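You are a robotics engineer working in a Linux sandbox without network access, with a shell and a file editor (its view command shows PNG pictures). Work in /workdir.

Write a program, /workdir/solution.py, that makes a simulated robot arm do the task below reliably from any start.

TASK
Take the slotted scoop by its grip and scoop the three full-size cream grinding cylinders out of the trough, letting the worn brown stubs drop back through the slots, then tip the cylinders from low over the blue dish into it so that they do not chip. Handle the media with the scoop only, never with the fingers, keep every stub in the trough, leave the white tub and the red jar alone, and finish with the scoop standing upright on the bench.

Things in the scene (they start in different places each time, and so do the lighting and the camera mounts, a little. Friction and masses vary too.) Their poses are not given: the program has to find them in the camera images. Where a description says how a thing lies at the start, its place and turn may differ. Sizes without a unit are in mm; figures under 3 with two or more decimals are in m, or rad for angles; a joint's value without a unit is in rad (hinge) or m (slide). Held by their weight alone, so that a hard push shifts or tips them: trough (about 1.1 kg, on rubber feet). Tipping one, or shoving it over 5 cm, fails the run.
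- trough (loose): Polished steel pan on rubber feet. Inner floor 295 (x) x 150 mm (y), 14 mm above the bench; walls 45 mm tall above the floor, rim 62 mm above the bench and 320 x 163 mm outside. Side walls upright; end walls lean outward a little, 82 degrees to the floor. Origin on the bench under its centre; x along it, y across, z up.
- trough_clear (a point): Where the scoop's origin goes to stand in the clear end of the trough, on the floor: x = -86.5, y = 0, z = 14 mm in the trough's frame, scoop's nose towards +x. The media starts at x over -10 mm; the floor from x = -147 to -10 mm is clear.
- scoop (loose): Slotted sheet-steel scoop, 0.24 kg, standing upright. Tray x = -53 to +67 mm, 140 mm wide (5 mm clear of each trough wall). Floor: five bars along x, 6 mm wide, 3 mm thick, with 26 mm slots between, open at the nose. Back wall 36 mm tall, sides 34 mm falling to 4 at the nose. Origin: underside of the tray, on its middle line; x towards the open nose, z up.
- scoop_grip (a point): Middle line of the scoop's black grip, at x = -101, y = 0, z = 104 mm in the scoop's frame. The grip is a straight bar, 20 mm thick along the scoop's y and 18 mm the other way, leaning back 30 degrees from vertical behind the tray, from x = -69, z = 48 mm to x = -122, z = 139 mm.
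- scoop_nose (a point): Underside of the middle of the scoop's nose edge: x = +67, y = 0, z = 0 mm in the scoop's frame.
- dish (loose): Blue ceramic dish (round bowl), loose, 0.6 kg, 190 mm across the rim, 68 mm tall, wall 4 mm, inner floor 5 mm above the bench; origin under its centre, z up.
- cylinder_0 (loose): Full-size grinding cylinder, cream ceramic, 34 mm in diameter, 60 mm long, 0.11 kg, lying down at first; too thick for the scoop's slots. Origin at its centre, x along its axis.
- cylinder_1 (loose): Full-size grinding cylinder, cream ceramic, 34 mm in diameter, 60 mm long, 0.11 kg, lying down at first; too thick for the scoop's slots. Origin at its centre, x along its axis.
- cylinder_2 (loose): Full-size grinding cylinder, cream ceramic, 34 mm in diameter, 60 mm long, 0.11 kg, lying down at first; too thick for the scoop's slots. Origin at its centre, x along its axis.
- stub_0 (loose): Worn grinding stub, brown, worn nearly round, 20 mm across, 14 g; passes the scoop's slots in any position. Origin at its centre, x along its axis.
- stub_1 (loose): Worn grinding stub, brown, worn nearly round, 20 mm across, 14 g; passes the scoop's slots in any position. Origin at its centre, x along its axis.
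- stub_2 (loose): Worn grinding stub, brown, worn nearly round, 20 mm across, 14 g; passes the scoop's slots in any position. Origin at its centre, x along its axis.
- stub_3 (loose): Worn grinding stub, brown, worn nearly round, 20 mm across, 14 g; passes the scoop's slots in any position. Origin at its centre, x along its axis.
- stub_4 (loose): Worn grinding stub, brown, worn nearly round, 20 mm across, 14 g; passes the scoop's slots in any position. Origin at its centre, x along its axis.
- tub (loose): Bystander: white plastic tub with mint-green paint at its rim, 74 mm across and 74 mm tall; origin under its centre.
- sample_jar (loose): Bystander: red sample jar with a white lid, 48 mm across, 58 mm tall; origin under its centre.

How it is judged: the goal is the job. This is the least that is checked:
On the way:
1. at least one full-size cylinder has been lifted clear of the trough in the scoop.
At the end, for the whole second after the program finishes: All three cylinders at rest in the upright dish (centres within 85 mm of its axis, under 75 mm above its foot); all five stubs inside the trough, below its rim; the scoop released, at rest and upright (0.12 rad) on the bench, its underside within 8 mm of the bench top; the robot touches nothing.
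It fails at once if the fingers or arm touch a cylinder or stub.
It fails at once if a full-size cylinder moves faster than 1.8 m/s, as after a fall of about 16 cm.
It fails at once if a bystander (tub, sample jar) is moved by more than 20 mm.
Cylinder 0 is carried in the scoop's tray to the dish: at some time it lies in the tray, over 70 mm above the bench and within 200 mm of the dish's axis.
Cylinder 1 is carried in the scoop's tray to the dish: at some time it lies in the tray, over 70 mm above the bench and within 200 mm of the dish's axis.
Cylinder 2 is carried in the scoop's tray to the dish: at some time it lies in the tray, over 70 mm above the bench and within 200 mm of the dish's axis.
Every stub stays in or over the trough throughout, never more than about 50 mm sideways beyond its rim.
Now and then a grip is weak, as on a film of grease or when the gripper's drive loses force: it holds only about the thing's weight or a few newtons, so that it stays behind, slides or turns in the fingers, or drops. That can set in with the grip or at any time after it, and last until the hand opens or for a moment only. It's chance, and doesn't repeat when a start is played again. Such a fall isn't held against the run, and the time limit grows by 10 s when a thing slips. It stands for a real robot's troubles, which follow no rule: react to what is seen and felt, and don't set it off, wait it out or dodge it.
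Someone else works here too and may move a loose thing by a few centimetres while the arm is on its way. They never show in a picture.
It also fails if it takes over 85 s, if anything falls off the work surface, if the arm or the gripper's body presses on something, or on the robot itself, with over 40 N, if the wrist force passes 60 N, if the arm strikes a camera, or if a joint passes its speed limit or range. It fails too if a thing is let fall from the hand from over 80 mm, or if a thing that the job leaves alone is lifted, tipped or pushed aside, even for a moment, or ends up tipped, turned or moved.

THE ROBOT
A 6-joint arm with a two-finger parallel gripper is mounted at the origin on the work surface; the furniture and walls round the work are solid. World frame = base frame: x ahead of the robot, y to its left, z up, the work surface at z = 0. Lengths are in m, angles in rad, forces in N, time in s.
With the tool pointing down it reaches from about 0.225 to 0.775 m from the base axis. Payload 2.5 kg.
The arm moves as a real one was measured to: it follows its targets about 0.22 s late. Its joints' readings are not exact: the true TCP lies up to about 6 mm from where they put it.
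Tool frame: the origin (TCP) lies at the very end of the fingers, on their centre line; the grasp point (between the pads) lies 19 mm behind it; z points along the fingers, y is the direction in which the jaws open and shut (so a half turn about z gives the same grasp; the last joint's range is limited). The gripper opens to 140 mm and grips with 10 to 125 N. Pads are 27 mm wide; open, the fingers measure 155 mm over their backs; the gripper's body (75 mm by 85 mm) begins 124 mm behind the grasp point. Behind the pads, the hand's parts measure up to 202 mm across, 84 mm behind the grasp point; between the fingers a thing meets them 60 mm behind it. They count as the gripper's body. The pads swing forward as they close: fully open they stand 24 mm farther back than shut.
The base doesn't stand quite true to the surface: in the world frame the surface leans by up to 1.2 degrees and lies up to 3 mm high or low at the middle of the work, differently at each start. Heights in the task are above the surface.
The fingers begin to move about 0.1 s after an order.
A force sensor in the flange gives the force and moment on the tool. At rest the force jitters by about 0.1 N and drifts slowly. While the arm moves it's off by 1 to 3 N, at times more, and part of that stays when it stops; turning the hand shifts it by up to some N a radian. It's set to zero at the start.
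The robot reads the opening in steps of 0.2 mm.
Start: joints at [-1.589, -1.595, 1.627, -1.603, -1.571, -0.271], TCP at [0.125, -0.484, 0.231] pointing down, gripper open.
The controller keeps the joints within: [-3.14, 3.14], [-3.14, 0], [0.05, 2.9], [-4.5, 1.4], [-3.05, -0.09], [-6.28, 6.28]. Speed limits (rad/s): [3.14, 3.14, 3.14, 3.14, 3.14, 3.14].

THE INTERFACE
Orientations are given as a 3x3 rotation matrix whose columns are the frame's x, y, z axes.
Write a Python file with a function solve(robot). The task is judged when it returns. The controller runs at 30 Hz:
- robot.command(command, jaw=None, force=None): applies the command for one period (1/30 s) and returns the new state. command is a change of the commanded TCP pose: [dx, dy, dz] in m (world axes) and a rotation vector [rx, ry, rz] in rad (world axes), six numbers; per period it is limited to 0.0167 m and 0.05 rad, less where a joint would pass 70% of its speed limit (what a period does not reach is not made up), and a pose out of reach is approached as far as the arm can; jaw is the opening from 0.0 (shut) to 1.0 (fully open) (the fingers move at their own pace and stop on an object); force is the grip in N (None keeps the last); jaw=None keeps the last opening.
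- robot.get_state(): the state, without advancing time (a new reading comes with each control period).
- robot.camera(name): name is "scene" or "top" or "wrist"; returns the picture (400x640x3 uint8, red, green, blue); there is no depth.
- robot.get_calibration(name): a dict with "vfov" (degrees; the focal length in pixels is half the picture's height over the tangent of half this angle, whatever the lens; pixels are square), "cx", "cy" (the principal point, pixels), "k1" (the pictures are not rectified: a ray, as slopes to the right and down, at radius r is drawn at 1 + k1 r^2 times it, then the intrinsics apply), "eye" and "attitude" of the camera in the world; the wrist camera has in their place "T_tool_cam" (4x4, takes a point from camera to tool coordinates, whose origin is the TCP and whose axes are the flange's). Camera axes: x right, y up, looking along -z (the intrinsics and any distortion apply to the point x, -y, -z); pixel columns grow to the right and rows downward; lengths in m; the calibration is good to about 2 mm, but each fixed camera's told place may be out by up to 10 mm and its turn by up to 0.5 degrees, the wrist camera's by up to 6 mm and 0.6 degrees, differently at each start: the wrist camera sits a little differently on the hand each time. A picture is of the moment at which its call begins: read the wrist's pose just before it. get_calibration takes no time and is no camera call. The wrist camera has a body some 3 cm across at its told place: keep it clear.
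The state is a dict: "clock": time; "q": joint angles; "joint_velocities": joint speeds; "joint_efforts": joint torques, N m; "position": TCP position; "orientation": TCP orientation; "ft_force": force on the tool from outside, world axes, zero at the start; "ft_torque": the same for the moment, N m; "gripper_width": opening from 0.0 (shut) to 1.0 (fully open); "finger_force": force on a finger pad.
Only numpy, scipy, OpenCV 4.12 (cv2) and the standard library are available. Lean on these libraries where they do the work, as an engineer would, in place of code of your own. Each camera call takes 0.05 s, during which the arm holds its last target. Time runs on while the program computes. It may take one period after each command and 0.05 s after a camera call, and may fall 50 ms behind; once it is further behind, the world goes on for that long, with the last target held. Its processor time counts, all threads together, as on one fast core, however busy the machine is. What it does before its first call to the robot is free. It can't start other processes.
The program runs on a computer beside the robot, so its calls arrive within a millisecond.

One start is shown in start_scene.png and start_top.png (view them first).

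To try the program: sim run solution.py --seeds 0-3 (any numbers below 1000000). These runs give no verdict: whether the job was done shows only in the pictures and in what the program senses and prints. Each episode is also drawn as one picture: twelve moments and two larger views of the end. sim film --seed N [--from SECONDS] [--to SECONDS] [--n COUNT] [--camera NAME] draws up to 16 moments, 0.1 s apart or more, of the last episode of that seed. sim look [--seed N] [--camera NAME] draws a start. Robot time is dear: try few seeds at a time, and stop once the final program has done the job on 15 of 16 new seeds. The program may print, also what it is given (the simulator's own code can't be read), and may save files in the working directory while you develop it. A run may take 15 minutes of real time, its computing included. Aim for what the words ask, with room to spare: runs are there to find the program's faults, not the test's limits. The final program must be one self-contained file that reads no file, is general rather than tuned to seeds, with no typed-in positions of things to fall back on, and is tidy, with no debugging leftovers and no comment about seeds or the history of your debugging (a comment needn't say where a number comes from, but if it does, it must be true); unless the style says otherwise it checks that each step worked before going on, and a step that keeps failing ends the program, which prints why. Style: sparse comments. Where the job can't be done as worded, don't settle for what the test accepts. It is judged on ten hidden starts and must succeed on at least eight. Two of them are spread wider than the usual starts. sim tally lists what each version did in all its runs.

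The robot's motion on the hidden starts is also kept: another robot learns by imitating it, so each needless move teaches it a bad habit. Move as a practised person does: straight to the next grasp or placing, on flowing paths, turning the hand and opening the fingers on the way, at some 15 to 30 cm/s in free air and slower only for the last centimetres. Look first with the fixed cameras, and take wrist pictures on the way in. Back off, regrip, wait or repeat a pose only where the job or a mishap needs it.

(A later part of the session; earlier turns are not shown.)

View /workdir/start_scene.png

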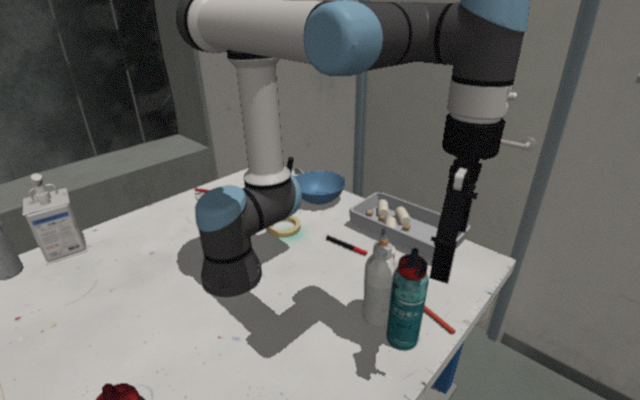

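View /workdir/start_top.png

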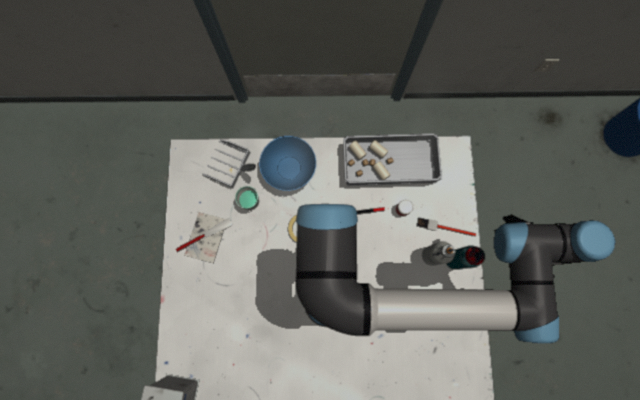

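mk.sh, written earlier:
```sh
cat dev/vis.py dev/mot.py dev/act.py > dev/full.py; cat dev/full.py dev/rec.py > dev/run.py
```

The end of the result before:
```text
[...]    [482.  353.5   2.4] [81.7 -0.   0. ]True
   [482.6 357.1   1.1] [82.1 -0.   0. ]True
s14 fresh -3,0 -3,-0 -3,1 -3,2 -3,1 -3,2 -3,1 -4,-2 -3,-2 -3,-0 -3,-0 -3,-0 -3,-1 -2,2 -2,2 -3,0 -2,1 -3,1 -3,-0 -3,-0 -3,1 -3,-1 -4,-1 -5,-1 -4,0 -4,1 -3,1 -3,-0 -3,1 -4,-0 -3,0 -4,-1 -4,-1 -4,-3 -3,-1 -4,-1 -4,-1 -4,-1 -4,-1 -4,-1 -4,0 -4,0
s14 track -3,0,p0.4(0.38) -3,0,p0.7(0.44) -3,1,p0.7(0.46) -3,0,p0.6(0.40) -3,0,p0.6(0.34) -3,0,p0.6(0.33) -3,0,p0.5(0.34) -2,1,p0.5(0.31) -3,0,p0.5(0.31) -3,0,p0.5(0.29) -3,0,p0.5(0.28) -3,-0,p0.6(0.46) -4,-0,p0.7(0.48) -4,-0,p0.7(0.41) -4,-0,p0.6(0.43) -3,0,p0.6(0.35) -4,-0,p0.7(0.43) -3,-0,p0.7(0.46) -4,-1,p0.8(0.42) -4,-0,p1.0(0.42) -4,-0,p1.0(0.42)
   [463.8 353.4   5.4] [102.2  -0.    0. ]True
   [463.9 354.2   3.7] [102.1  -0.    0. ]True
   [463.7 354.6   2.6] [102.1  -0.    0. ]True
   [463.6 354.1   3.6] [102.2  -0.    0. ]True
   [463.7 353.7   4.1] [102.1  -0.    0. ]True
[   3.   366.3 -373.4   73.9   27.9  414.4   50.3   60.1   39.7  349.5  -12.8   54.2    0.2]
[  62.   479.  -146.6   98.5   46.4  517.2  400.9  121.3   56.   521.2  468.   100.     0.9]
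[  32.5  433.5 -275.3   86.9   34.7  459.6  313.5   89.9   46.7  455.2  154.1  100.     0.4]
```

```bash
cd /workdir; sh mk.sh; sim run dev/run.py --seeds 23,25,40,52
```

```text
seed 23: stopped at 23.72 s: the force at the wrist passed 60 N (23.72 s, 0.85 s of it while the program computed)
  peaks (forces smoothed over 0.04 s; joint_speed as a share of its limit): {'wrist_N': 60.12, 'joint_speed': 0.26}; upsets: ['scoop was moved 27 mm at 2.7 s']
  printed:
    8.68 enter_trough 0.011
    11.49 sweep [142.3  -1.6  11.6  -0.2   3.2  -0.4]
    13.6 s: the scoop moved in the fingers
    18.19 set_down_slipped [489.5 102.   26.9  73.   -6.9   0. ]
    18.19 recover [482.5  82.2  32.5  73.3  -6.8   0.9]
    19.3 s: the scoop is not where it was
    20.93 fallen [483.4  83.   58.   75.2 -49.   -1.7] 0.431
    22.33 recover [483.4  82.5  58.9  75.1 -49.   -1.8]
seed 25: ran (31.7 s, 0.17 s of it while the program computed)
  peaks (forces smoothed over 0.04 s; joint_speed as a share of its limit): {'wrist_N': 17.25, 'joint_speed': 0.28}
  printed:
    4.9 s: the grip lost its force
    5.75 set_down_slipped [431.2  71.5   3.2 106.4   0.3   0.1]
    5.75 recover [431.4  71.4   3.  106.4  -0.    0. ]
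    7.3 s: the grip lost its force
    9.03 set_down_slipped [427.6  70.1   3.4 106.2  -0.    0. ]
    9.03 recover [427.4  69.8   3.  106.4  -0.    0. ]
    14.95 enter_trough 0.009
    17.80 sweep [141.5  -0.7  10.3  -0.    3.2  -0.1]
    22.57 carry_to_dish 3.0 [2.94  2.956 2.937 2.93  2.906 2.883 2.898 2.901 2.907 2.903]
    Done: the cylinders are in the dish and the scoop stands on the bench.
    dish [1.42, 1.07, 2.49] final [434.8  72.3   2.9 106.5   2.1   0.8] 0.461 0.955
    /workdir/data/r_150_19520
seed 40: ran (28.79 s, 0.12 s of it while the program computed)
  peaks (forces smoothed over 0.04 s; joint_speed as a share of its limit): {'wrist_N': 12.04, 'joint_speed': 0.31}
  printed:
    9.62 enter_trough 0.02
    16.06 sweep [106.6  -0.4  19.9  -0.    3.   -0. ]
    19.38 carry_to_dish 1.0 [1.603 1.361 1.229 0.701 0.    0.   ]
    Stopped: the cylinders are not in the dish.
    dish [0.0, 0.0, 0.0] final [459.4 376.4  -3.1  80.1  -1.8   0.7] 0.369 0.955
    /workdir/data/r_462_19567
seed 52: ran (25.71 s, 0.12 s of it while the program computed)
  peaks (forces smoothed over 0.04 s; joint_speed as a share of its limit): {'wrist_N': 13.03, 'joint_speed': 0.29}
  printed:
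    8.39 enter_trough 0.011
    11.24 sweep [142.1  -0.6  11.   -0.    3.1  -0. ]
    14.84 shake
    16.98 carry_to_dish 3.0 [2.771 2.733 2.836 2.848 2.817 2.798 2.845 2.819 2.844 2.826 2.823]
    Done: the cylinders are in the dish and the scoop stands on the bench.
    dish [2.47, 2.22, 2.8] final [441.1 116.5  -3.1  61.7   0.    0.6] 0.464 0.955
    /workdir/data/r_600_19489
seed 23 drawn, picture: /workdir/pics/film_12_23.png
seed 25 drawn, picture: /workdir/pics/film_12_25.png
seed 40 drawn, picture: /workdir/pics/film_12_40.png
seed 52 drawn, picture: /workdir/pics/film_12_52.png
4 run
```

```bash
cd /workdir; sim film --seed 23 --from 11.5 --to 23.7 --n 16 --camera wrist; sim film --seed 23 --from 11.5 --to 23.7 --n 16 --camera scene; python3 dev/plot.py 462 7 24 24; sed -n '20,110p' data/r_462*.txt | cut -c1-170
```

View /workdir/m.png

```text
picture: /workdir/pics/part_1_23.png
picture: /workdir/pics/part_2_23.png
6.17 watch_trough [ 443.  -310.3    5.    84.3    0.2    0.3] 0.0 0.0 [585.8  36.8  87.5  -2.7   0.6  -0.2]
6.56 see_hold [ 1.827  5.069  1.383  0.057  0.685 -1.252] 0.548 0.0
6.56 watch_trough [ 437.8 -315.4    5.    84.8    0.2    0.2] 0.153 0.082 [483.1  30.2  88.8  -2.3   1.   -0.1]
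6.97 see_hold [ 1.828  5.069  1.412  0.058  0.606 -1.252] 0.434 0.0
6.97 watch_trough [ 436.4 -312.1    6.1   84.9    0.1    0.5] 0.375 0.186 [371.2  23.3  90.6  -1.7   1.3  -0.1]
7.36 see_hold [ 1.83   5.072  1.383  0.058  0.606 -1.267] 0.433 0.0
7.36 watch_trough [ 434.5 -319.     4.1   83.8    0.1    0.5] 0.548 0.333 [277.5  11.8  92.6  -0.8   1.8  -0.2]
7.74 see_hold [ 1.837  4.99   1.411  0.059  0.718 -1.227] 0.491 0.0
7.74 watch_trough [ 434.9 -320.     4.1   83.8   -0.3    0.7] 0.465 0.54 [171.6   8.1  92.6  -0.5   2.6  -0.3]
8.16 see_hold [ 1.849  4.989  1.27   0.059  0.718 -1.196] 0.435 0.0
8.16 watch_trough [ 435.6 -318.5    3.8   83.9    0.6    0.9] 0.54 0.494 [50.8  5.1 94.8 -0.4  2.5 -0.2]
8.47 see_hold [ 1.915  4.836  1.43   0.054  0.646 -1.101] 0.397 0.0
8.47 watch_trough [ 436.  -317.2    4.8   84.     0.5    0.9] 0.477 0.395 [-11.1   1.8  92.7  -0.1   2.5  -0.2]
8.79 see_hold [ 1.914  4.836  1.295  0.051  0.567 -1.101] 0.397 0.0
8.79 watch_trough [ 436.1 -316.6    4.2   84.     0.8    0.8] 0.518 0.401 [-20.8   0.6  75.8   0.    2.5  -0.1]
9.11 see_hold [ 1.912  4.779  1.295  0.051  0.567 -1.097] 0.434 0.0
9.11 watch_trough [ 435.1 -326.2    4.5   83.9    1.     0.9] 0.467 0.408 [-10.9   0.1  49.5   0.1   2.5  -0. ]
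9.62 enter_trough 0.02
9.66 see_hold [ 1.964  4.831  1.294  0.051  0.567 -1.097] 0.401 0.0
9.66 watch_trough [ 434.9 -327.     4.3   83.9    0.9    0.9] 0.536 0.452 [-15.7  -0.1  19.5   0.1   2.7  -0. ]
10.07 see_hold [ 1.896  4.833  1.548  0.055  0.575 -1.097] 0.41 0.0
10.07 watch_trough [ 435.  -325.8    4.2   83.9    1.2    0.9] 0.461 0.452 [-12.8   0.   19.6  -0.    2.5  -0. ]
10.46 see_hold [ 1.897  4.848  1.624  0.056  0.685 -1.157] 0.43 0.0
10.46 watch_trough [ 434.4 -330.1    4.2   83.9    1.1    0.9] 0.458 0.474 [14.2 -0.3 19.  -0.1  2.8 -0. ]
10.88 see_hold [ 1.81   4.85   1.572  0.056  0.717 -1.178] 0.431 0.0
10.88 watch_trough [ 433.9 -334.4    4.3   83.9    1.     0.9] 0.517 0.423 [46.  -0.2 18.5 -0.   3.1 -0. ]
11.29 see_hold [ 1.779  4.803  1.573  0.056  0.736 -1.157] 0.417 0.0
11.29 watch_trough [ 433.9 -332.6    4.4   83.9    0.9    1. ] 0.6 0.399 [69.2 -0.1 18.7  0.   3.2 -0.1]
11.71 see_hold [ 1.704  4.778  1.469  0.056  0.736 -1.149] 0.416 0.0
11.71 watch_trough [ 434.1 -330.5    4.5   83.9    0.8    1. ] 0.558 0.458 [94.9 -0.  18.8  0.   3.1  0. ]
12.12 see_hold [ 1.499  4.638  1.358  0.051  0.692 -1.133] 0.426 0.0
12.54 see_hold [ 1.497  4.638  1.221  0.051  0.692 -1.133] 0.432 0.0
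12.54 watch_trough [ 431.4 -325.5    4.7   84.2    0.7    1.1] 0.552 0.438 [91.  -3.6 19.  -0.3  3.1 -0. ]
12.96 see_hold [ 1.597  4.758  1.22   0.056  0.742 -1.133] 0.422 0.0
12.96 watch_trough [ 431.8 -320.6    4.4   84.2    0.7    1.1] 0.548 0.459 [95.2 -1.  19.4 -0.2  3.1  0. ]
13.38 see_hold [ 1.608  4.758  1.402  0.056  0.75  -1.122] 0.446 0.0
13.79 see_hold [ 1.628  4.758  1.402  0.056  0.763 -1.122] 0.427 0.0
13.79 watch_trough [ 429.4 -318.9    4.4   84.4    0.7    1.1] 0.548 0.442 [88.2 -2.8 19.5 -0.2  3.   0. ]
14.21 see_hold [ 1.694  4.74   1.409  0.057  0.767 -1.098] 0.426 0.0
14.21 watch_trough [ 429.4 -318.8    4.5   84.4    0.7    1. ] 0.542 0.471 [101.2  -2.1  19.4  -0.1   3.    0. ]
14.62 see_hold [ 1.627  4.741  1.314  0.057  0.763 -1.098] 0.432 0.0
15.04 see_hold [ 1.634  4.741  1.424  0.057  0.765 -1.098] 0.427 0.0
15.04 watch_trough [ 427.9 -317.3    4.4   84.7    0.7    1.1] 0.547 0.453 [96.5 -2.3 19.6 -0.3  3.  -0. ]
15.46 see_hold [ 1.49   4.619  1.327  0.052  0.564 -1.042] 0.441 0.0
15.46 watch_trough [ 428.2 -313.1    4.1   84.7    0.7    1.1] 0.531 0.474 [102.9  -1.   20.4  -0.1   2.8  -0. ]
15.88 see_hold [ 1.543  4.661  1.327  0.052  0.596 -1.054] 0.44 0.0
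16.06 sweep [106.6  -0.4  19.9  -0.    3.   -0. ]
16.26 see_hold [ 1.544  4.661  1.326  0.052  0.596 -1.054] 0.439 0.0
16.64 see_hold [ 1.664  4.721  1.21   0.052  0.641 -1.054] 0.457 0.0
16.93 see_hold [ 1.664  4.724  1.21   0.05   0.641 -1.075] 0.493 0.0
16.93 watch_tray [] 0.0
17.18 see_hold [ 1.672  4.839  1.153  0.049  0.562 -1.11 ] 0.497 0.0
17.18 watch_tray [] 0.0
17.43 see_hold [ 1.613  4.84   1.098  0.053  0.543 -1.11 ] 0.464 0.0
17.43 watch_tray [] 0.0
17.64 see_hold [ 1.499  4.772  1.006  0.053  0.562 -1.072] 0.45 0.0
17.64 watch_tray [1.603] 0.0
17.96 see_hold [ 1.326  4.771  0.964  0.056  0.75  -0.719] 0.444 0.0
17.96 watch_tray [1.361] 0.0
17.96 watch_dish [ 0.434  0.119 -0.006] 0.0
18.27 see_hold [ 1.326  4.771  0.964  0.056  0.888 -0.719] 0.465 0.0
18.27 watch_tray [1.229] 0.0
18.27 watch_dish [ 0.434  0.119 -0.006] 0.0
18.59 see_hold [ 1.338  4.818  0.964  0.056  0.89  -0.725] 0.469 0.0
18.59 watch_tray [0.701] 0.0
18.59 watch_dish [ 0.434  0.119 -0.006] 0.0
18.91 see_hold [ 1.429  4.828  1.043  0.056  0.938 -0.769] 0.478 0.0
18.91 watch_tray [0.] 0.0
18.91 watch_dish [ 0.449  0.129 -0.008] 1.0
19.23 see_hold [ 1.428  4.816  1.006  0.056  0.938 -0.725] 0.443 0.0
19.23 watch_tray [0.] 0.0
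19.23 watch_dish [ 0.446  0.137 -0.006] 1.0
19.38 carry_to_dish 1.0 [1.603 1.361 1.229 0.701 0.    0.   ]
19.64 see_hold [ 1.234  4.877  1.009  0.055  0.827 -0.763] 0.479 0.0
19.64 watch_dish [ 0.445  0.135 -0.005] 1.0
20.02 see_hold [ 1.202  4.878  0.898  0.056  0.694 -0.763] 0.494 0.0
20.02 watch_dish [ 0.444  0.133 -0.005] 1.0
20.41 see_hold [ 1.202  4.878  0.898  0.056  0.694 -0.763] 0.469 0.0
20.82 see_hold [ 1.184  4.862  0.869  0.056  0.694 -0.748] 0.417 0.0
21.21 see_hold [ 1.081  4.627  0.962  0.056  0.656 -0.671] 0.431 0.0
21.62 see_hold [ 0.933  4.572  0.988  0.055  0.636 -0.628] 0.491 0.0
22.01 see_hold [ 0.935  4.572  1.228  0.055  0.628 -0.628] 0.475 0.0
22.01 see_hold [ 1.014  4.571  1.272  0.055  0.567 -0.628] 0.472 0.0
22.41 see_hold [ 1.064  4.581  1.319  0.055  0.56  -0.652] 0.483 0.0
22.82 see_hold [ 1.064  4.595  1.319  0.055  0.567 -0.668] 0.452 0.0
23.21 see_hold [ 1.346  4.592  1.038  0.054  0.626 -0.652] 0.432 0.0
23.62 see_hold [ 1.107  4.702  1.002  0.055  0.651 -0.695] 0.456 0.0
24.01 see_hold [ 1.39   4.757  0.997  0.055  0.663 -0.695] 0.565 0.0
24.39 see_hold [ 1.56   4.956  1.126  0.057  0.998 -0.821] 0.471 0.0
24.77 see_hold [ 1.56   4.956  1.126  0.055  0.998 -0.821] 0.4 0.0
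25.16 see_hold [ 1.391  4.729  0.775  0.056  0.929 -0.669] 0.379 0.0
```

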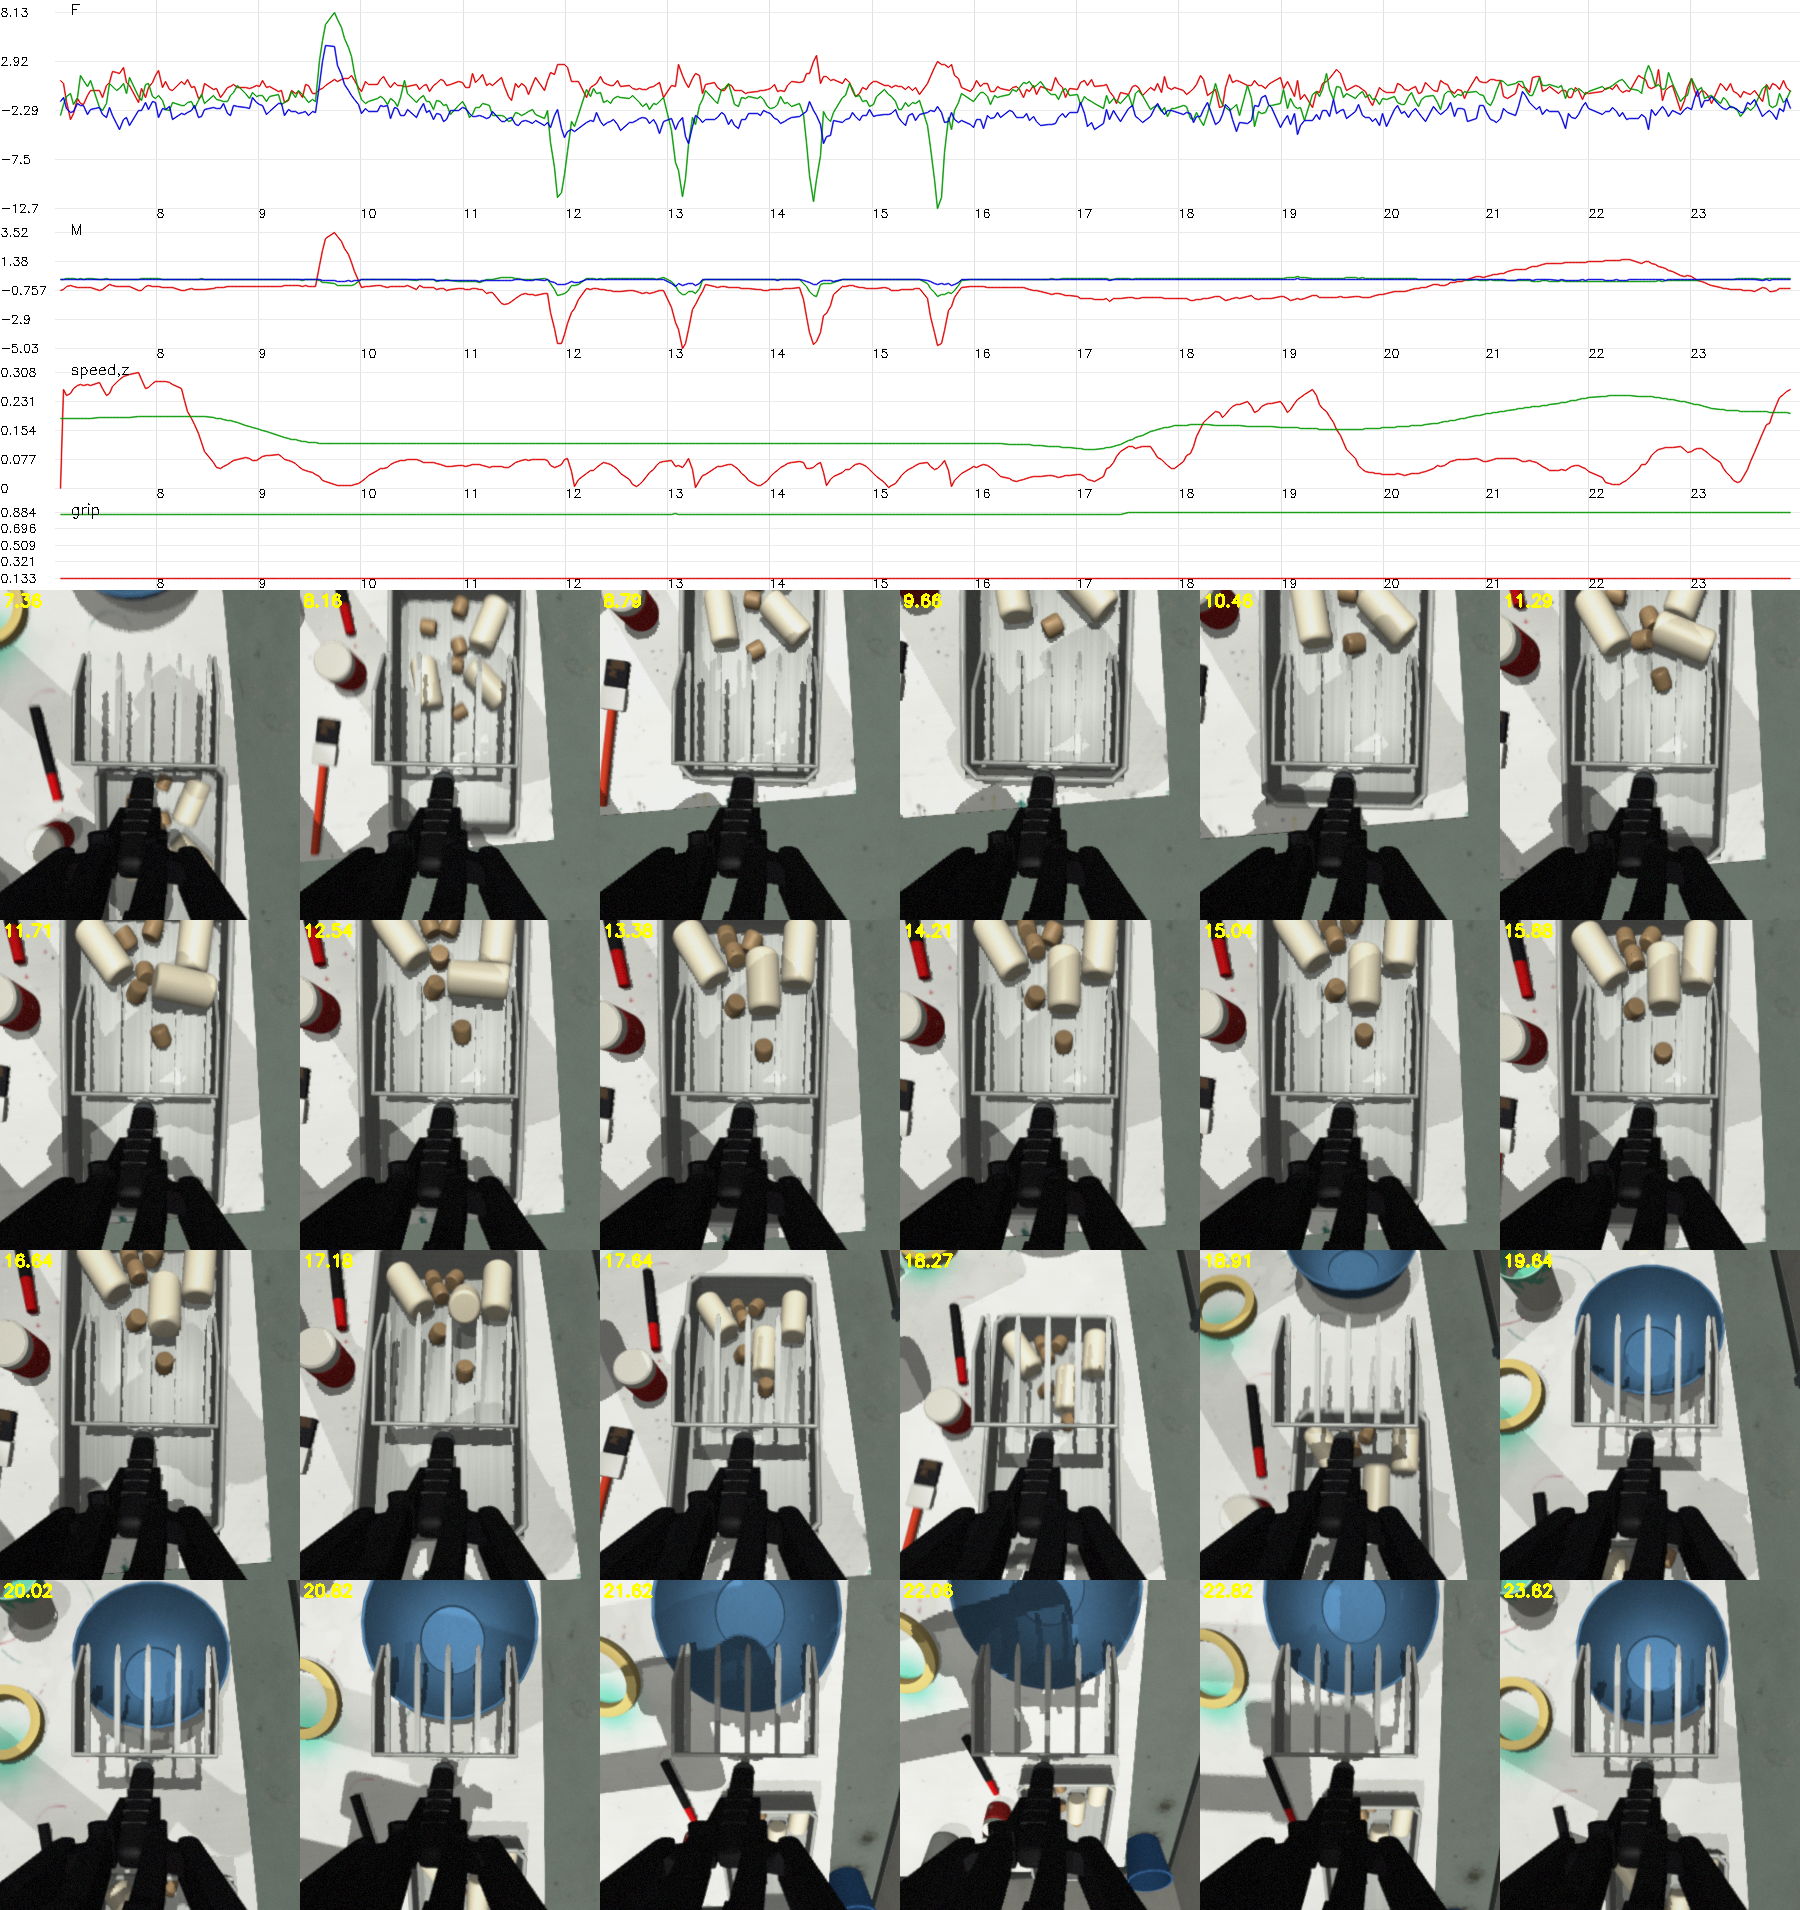

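View /workdir/pics/part_1_23.png

View /workdir/pics/part_2_23.png

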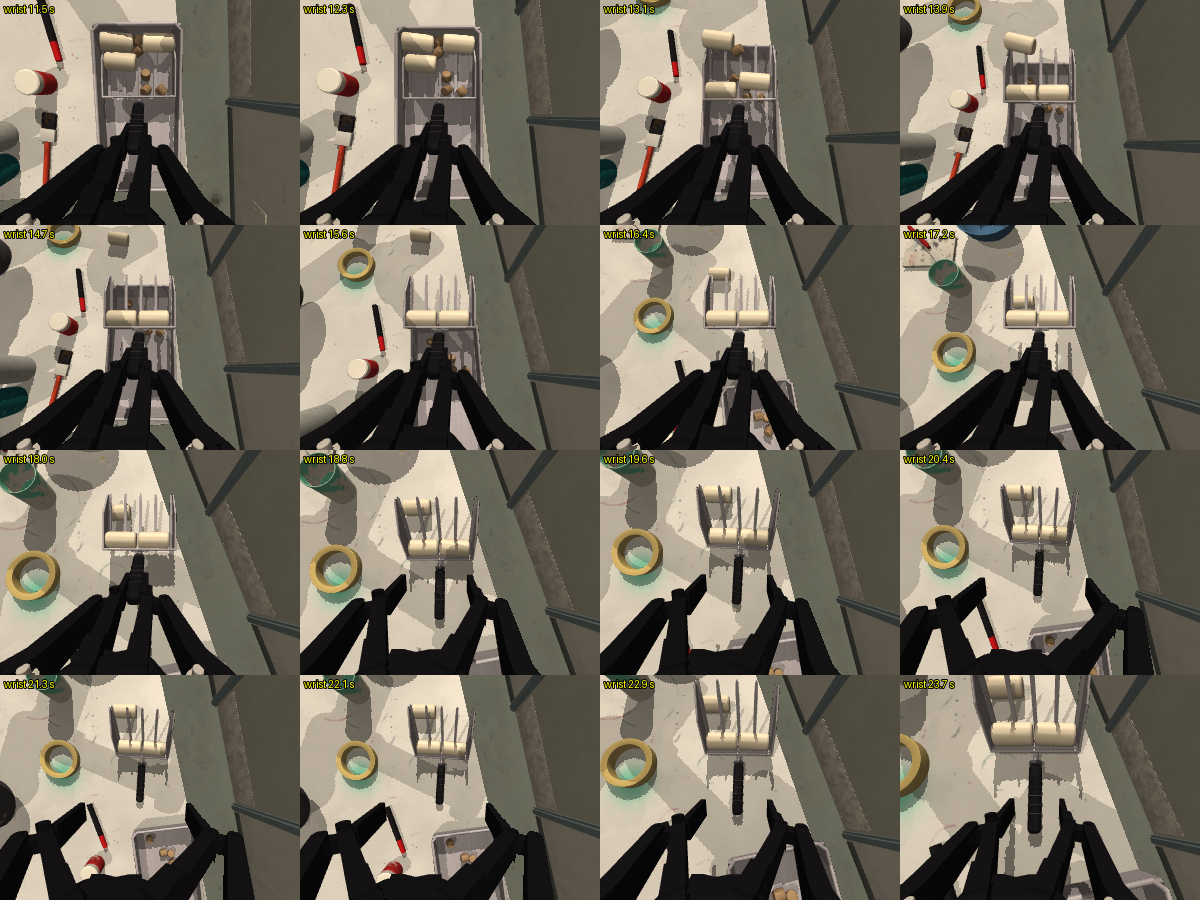

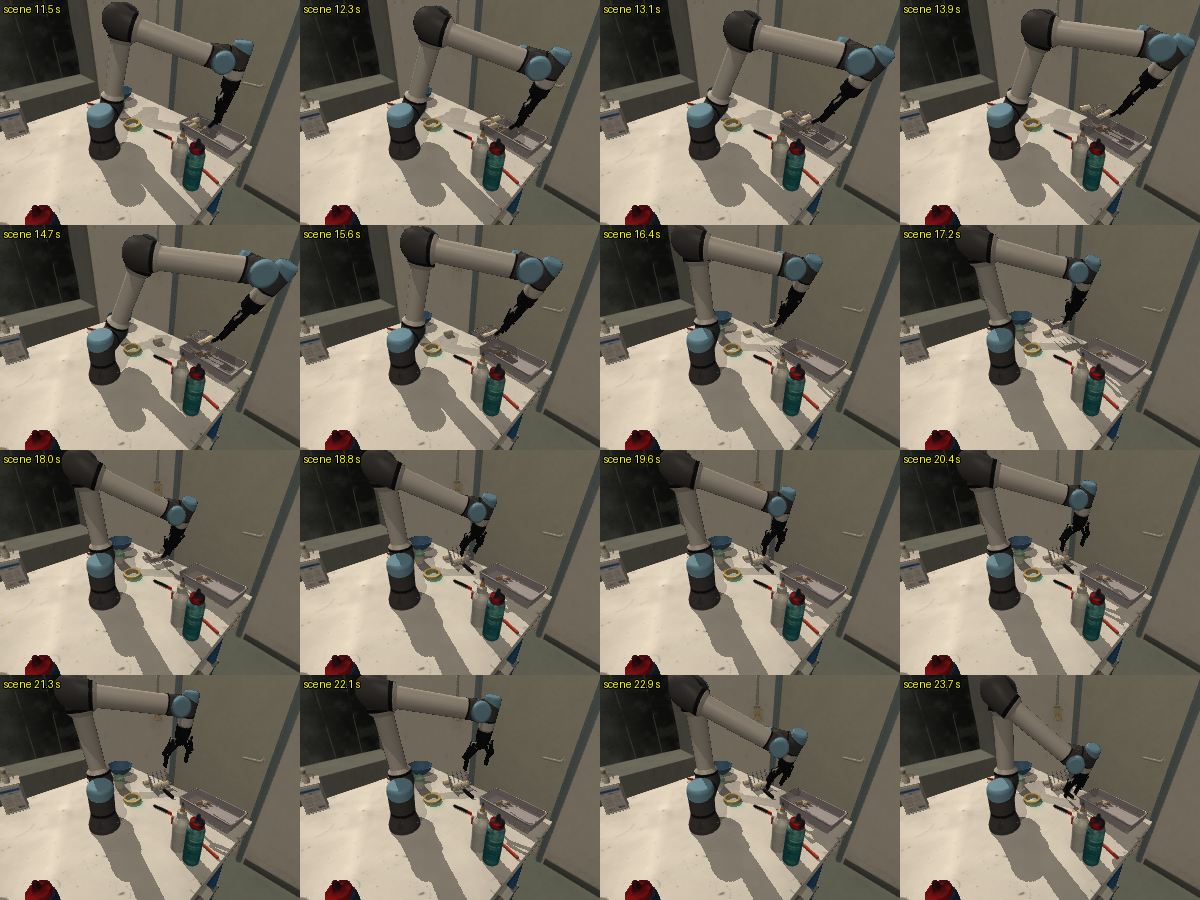

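```bash
cd /workdir; sim film --seed 23 --from 11.9 --to 14.15 --n 16 --camera wrist;  python3 dev/plot.py 150 4 32 18; cp m.png m1.png; python3 dev/plot.py 600 8 24 24; ls -t pics | head -2
```

View /workdir/pics/part_3_23.png

View /workdir/m1.png

View /workdir/m.png

```text
picture: /workdir/pics/part_3_23.png
part_3_23.png
part_2_23.png
```

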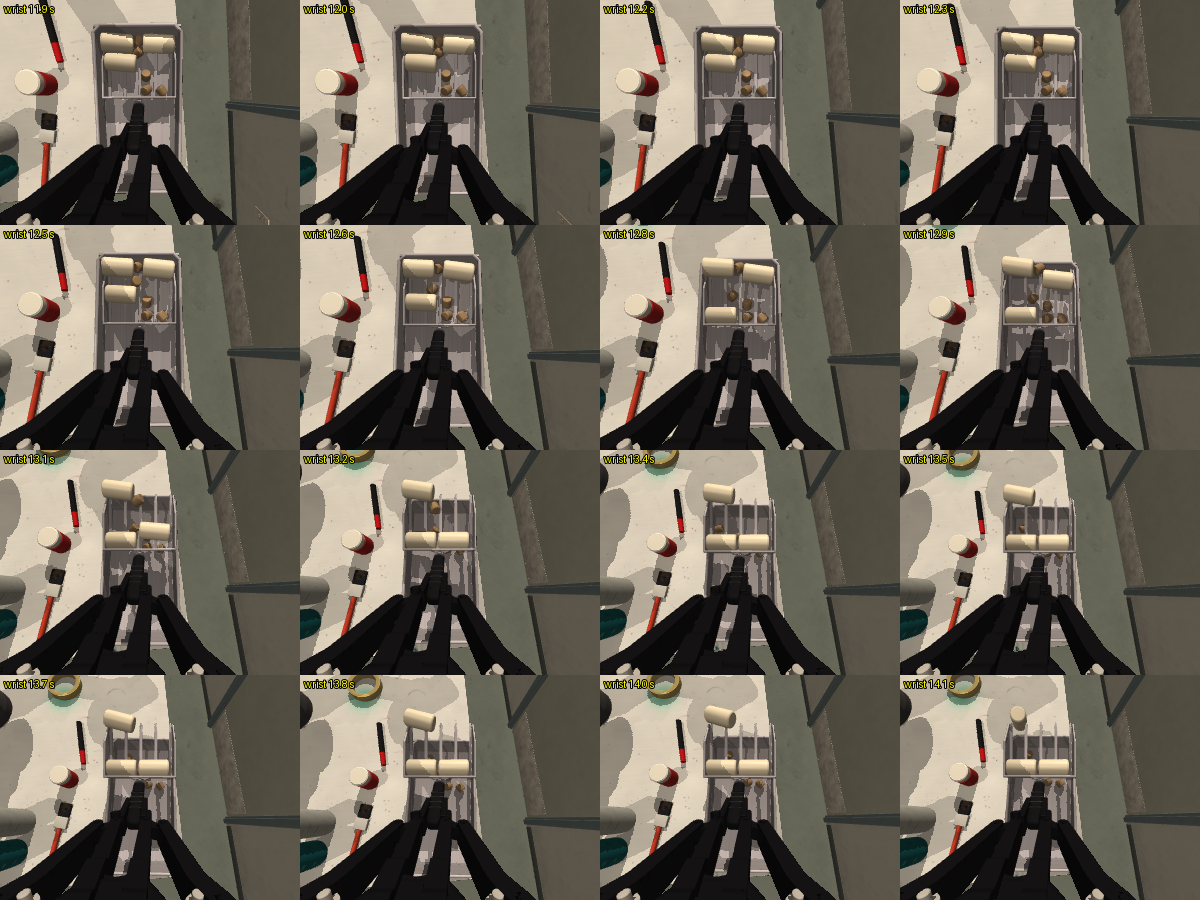

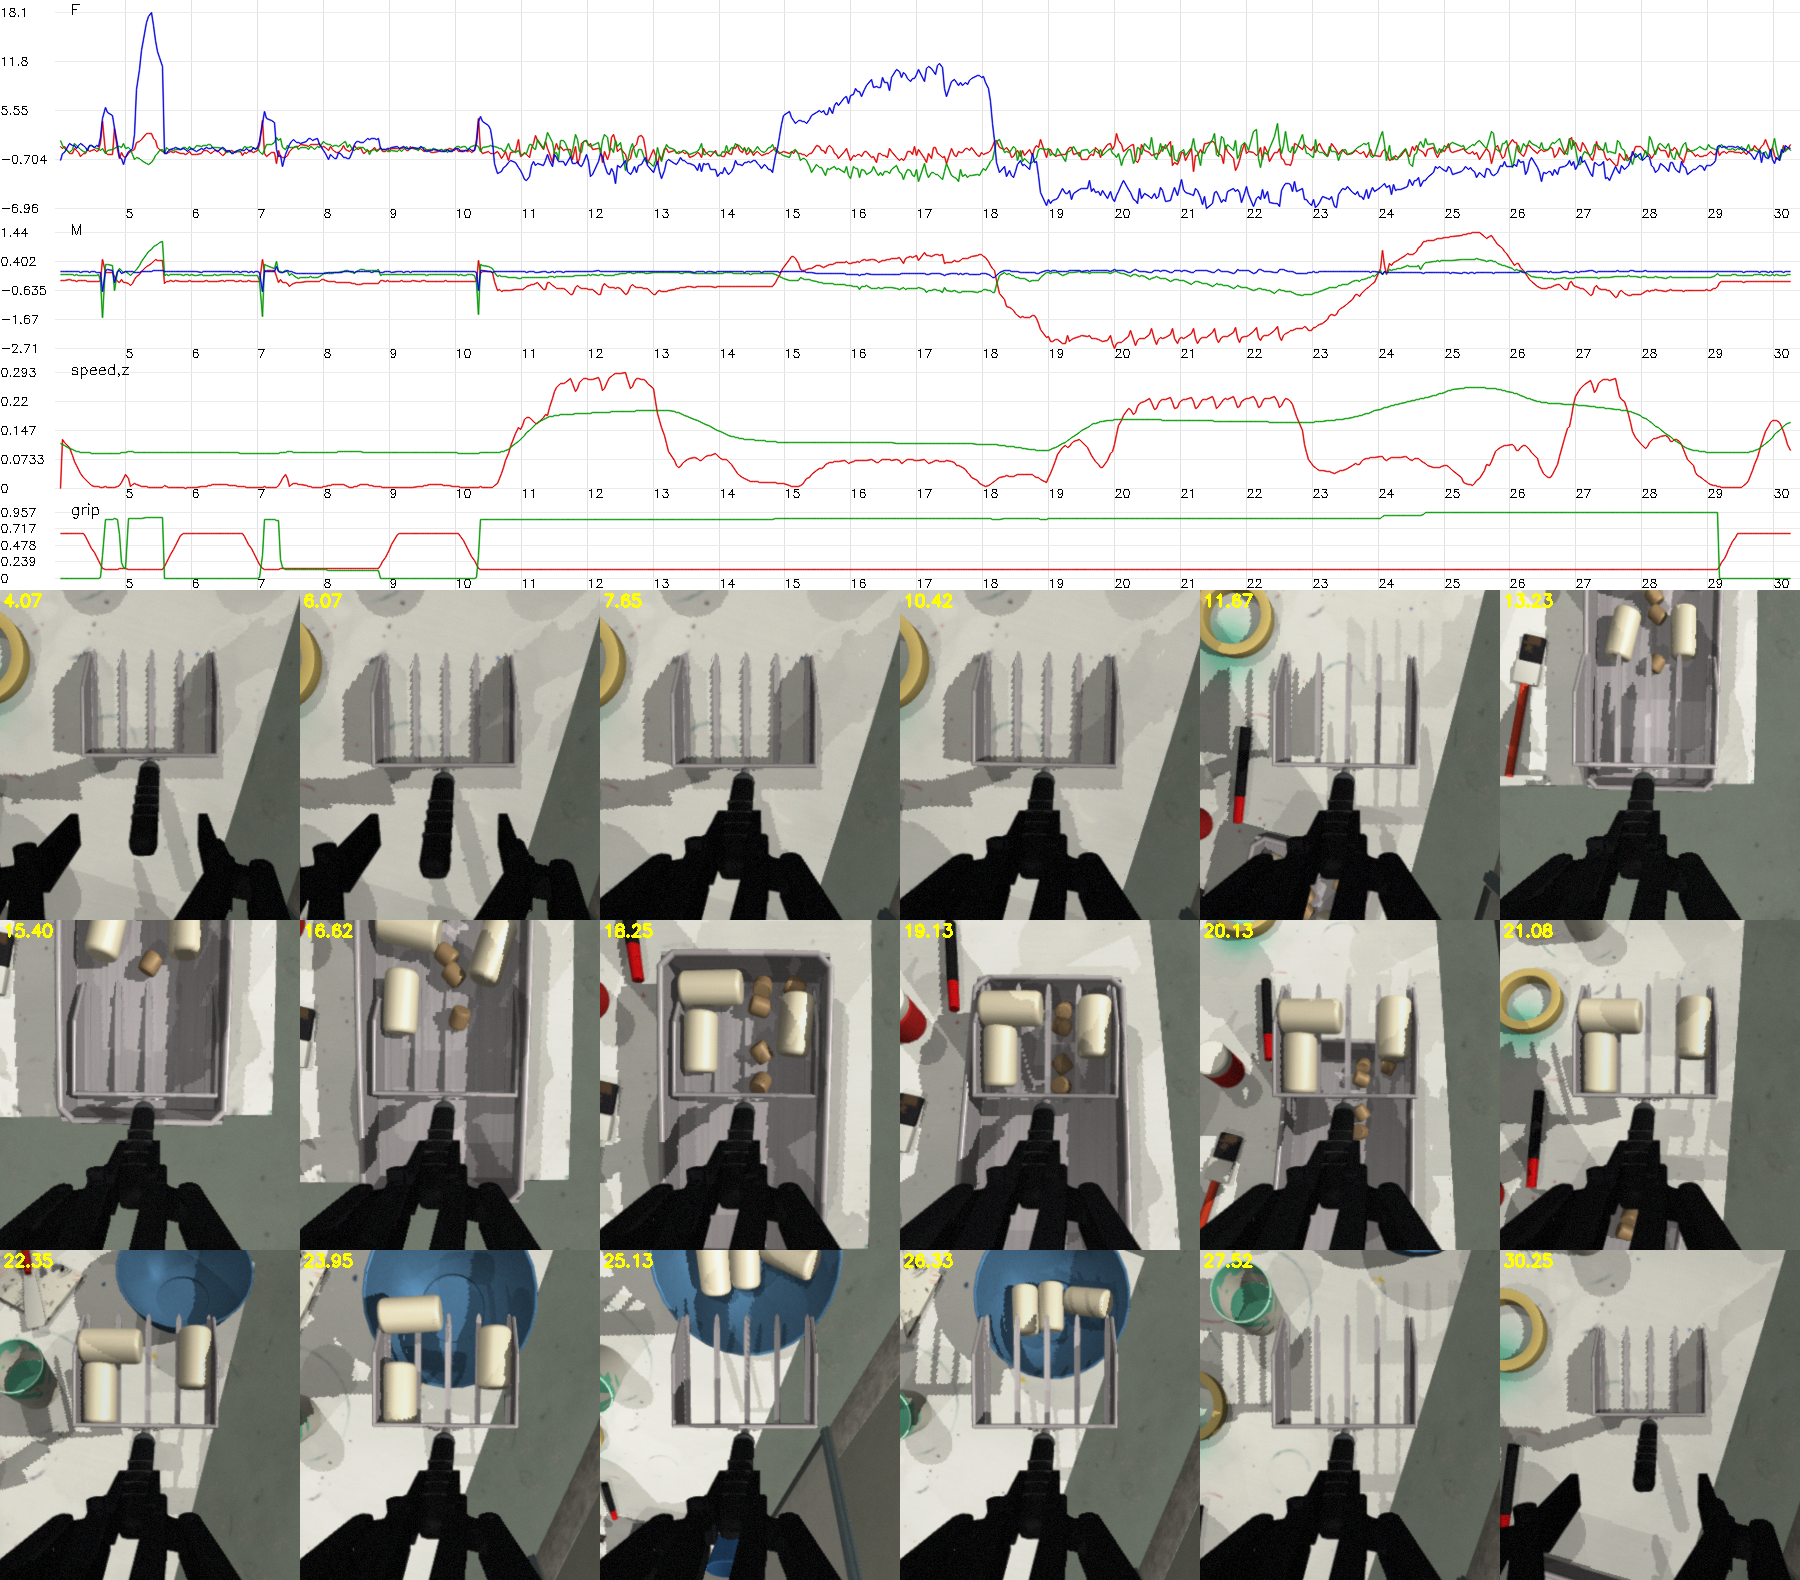

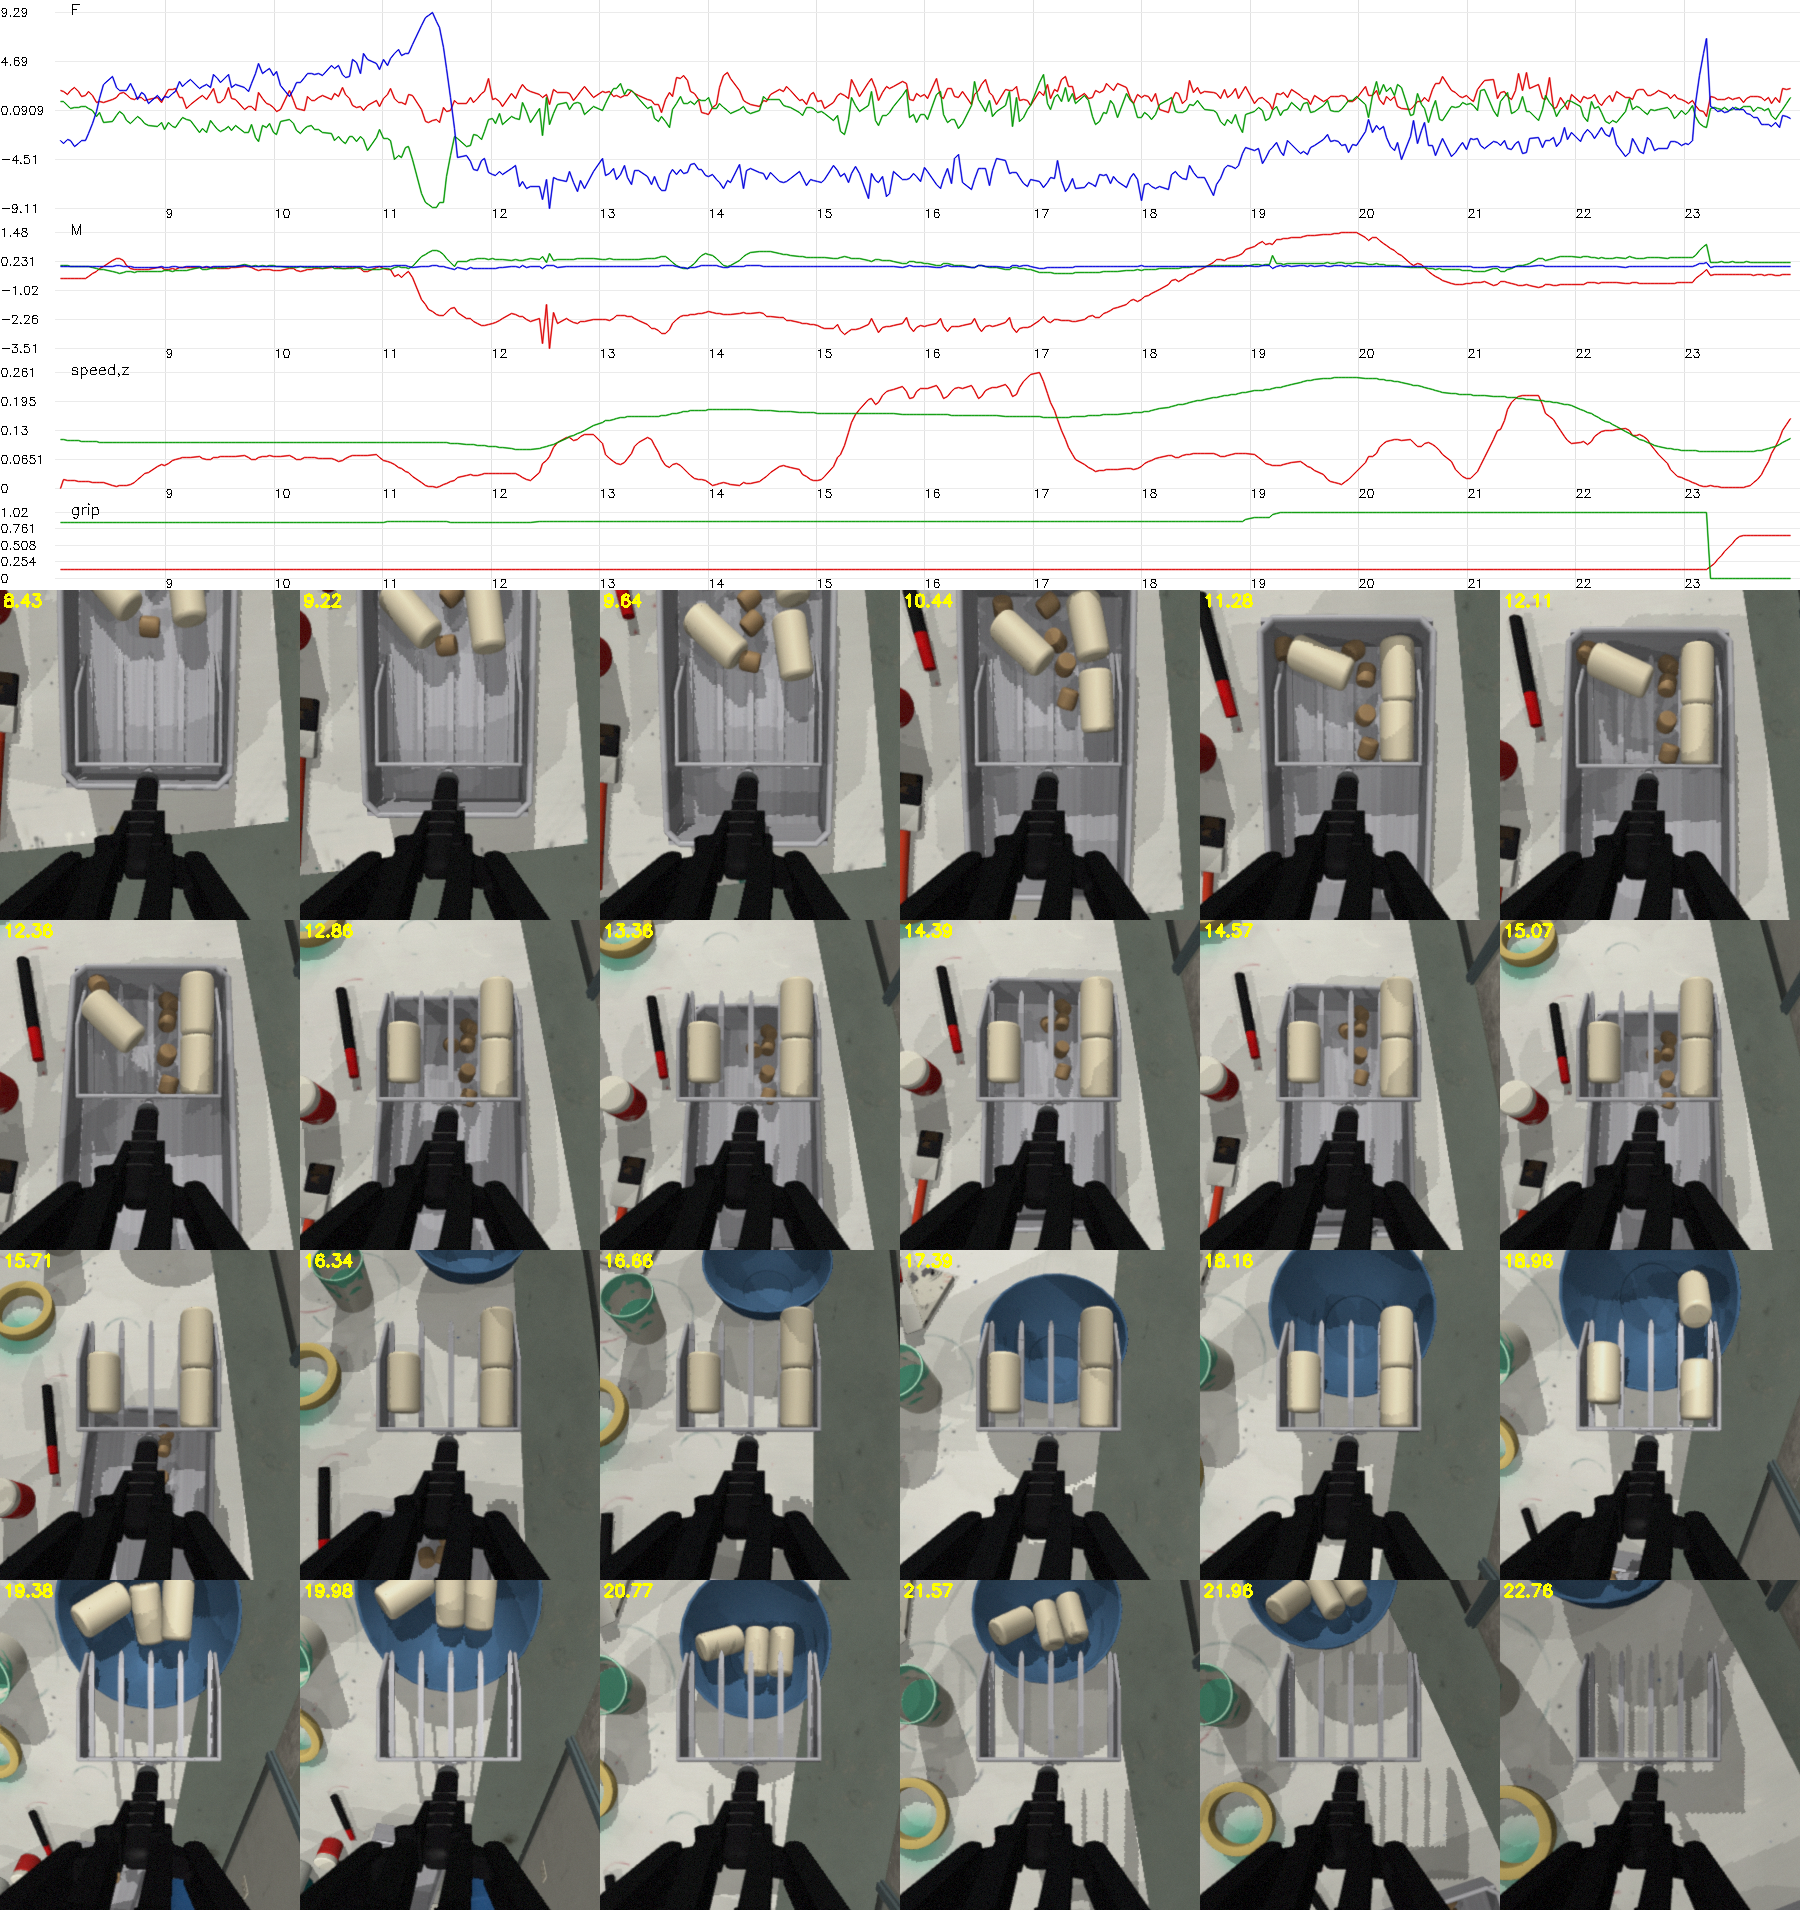

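```bash
cd /workdir; cat > dev/cap.py <<'E'


def solve(robot):
    global GRASP
    np.set_printoptions(precision=2, suppress=True, linewidth=200)
    j = Job(robot); arm = j.arm
    j.survey(); j.approach_from_start()
    axis = np.array([0.5, 0, -0.866])
    for ln, depth in ((10, 0), (10, 15), (10, -14), (30, 0), (20, 12), (10, 25)):
        point = GRIP + axis * depth * MM
        GRASP = pose(point, pitch=-ln * DEG) @ DOWN @ pose((0, 0, 0.019))
        arm.jaw = 0.5
        j.go(j.grasp_pose, 0, j.watch_scoop, j.guard(15), pivot=GRIP, speed=0.13, every=0.25)
        arm.rest(0.1); arm.jaw, arm.squeeze = 0.0, 125; arm.rest(0.45)
        j.held = inv(GRASP); T0 = arm.target() @ j.held
        j.go(lambda: pose((0, 0, 0.005)) @ T0, ramp=0.2); arm.rest(0.25)
        F0, M0, out = arm.force(4), arm.state['ft_torque'], []
        def rec():
            T = arm.tcp(); r = at(T, (0, 0, -0.2438)) - at(T, (0, 0, -0.019))
            F = arm.force(2) - F0; M = arm.state['ft_torque'] - M0 + np.cross(r, F)
            out.append((M @ T0[:3, 1], F[2]))
            return norm(F) > 35
        j.go(lambda: pose((0, 0, 0.005)) @ T0 @ twist(np.r_[0, 0, 0, 0, 8 * DEG, 0], point), stop=rec, pivot=point, turn=0.12, ramp=0.15)
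        o = np.array(out)
        print(ln, depth, 'w', arm.state['gripper_width'], 'ff', round(arm.state['finger_force']), 'Fz', o[5::3, 1].round(0), 'M', -o[5::3, 0].round(1))
        arm.jaw, j.held = 0.5, None; arm.rest(0.3)
E
cat solution.py dev/cap.py > dev/run_cap.py; sim run dev/run_cap.py --seeds 23
```

```text
seed 23: ran (27.03 s, 0.25 s of it while the program computed)
  peaks (forces smoothed over 0.04 s; joint_speed as a share of its limit): {'wrist_N': 14.91, 'joint_speed': 0.26}; upsets: ['scoop was moved 27 mm at 2.8 s']
  printed:
    10 0 w 0.12606428571428568 ff 122 Fz [-0. -0. -1. -0.  4.  9. 11. 13. 13. 12. 12. 13.] M [0.1 0.  0.2 0.3 0.8 1.4 1.8 2.  2.1 2.2 2.  2.2]
    10 15 w 0.12947142857142857 ff 121 Fz [-0. -0. -0.  0.  5. 10. 15. 15. 17. 16. 15. 17.] M [-0.   0.   0.1  0.1  1.   1.7  2.2  2.2  2.6  2.4  2.4  2.3]
    10 -14 w 0.1181142857142857 ff 123 Fz [-0. -0.  0.  0.  4.  7.  9. 10. 11. 10. 12. 11.] M [0.  0.1 0.1 0.3 0.8 1.3 1.9 2.  2.1 1.9 2.1 2.2]
    30 0 w 0.12719999999999998 ff 123 Fz [-0. -0.  0.  0.  5.  8. 12. 12. 12. 13. 13. 14.] M [ 0.  -0.   0.   0.2  0.9  1.7  2.3  2.4  2.3  2.4  2.6  2.5]
    20 12 w 0.1328785714285714 ff 121 Fz [ 1.  0.  1.  1.  6. 11. 15. 14. 14. 14. 15. 14.] M [-0.  -0.   0.   0.1  0.9  1.7  2.3  2.3  2.3  2.3  2.2  2.3]
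    10 25 w 0.13060714285714284 ff 121 Fz [ 0. -0. -0. -0.  5. 10. 14. 15. 16. 15. 15. 15.] M [-0.1 -0.1 -0.   0.   0.8  1.5  2.   2.   2.3  2.1  2.3  2.2]
seed 23 drawn, picture: /workdir/pics/film_13_23.png
1 run
```

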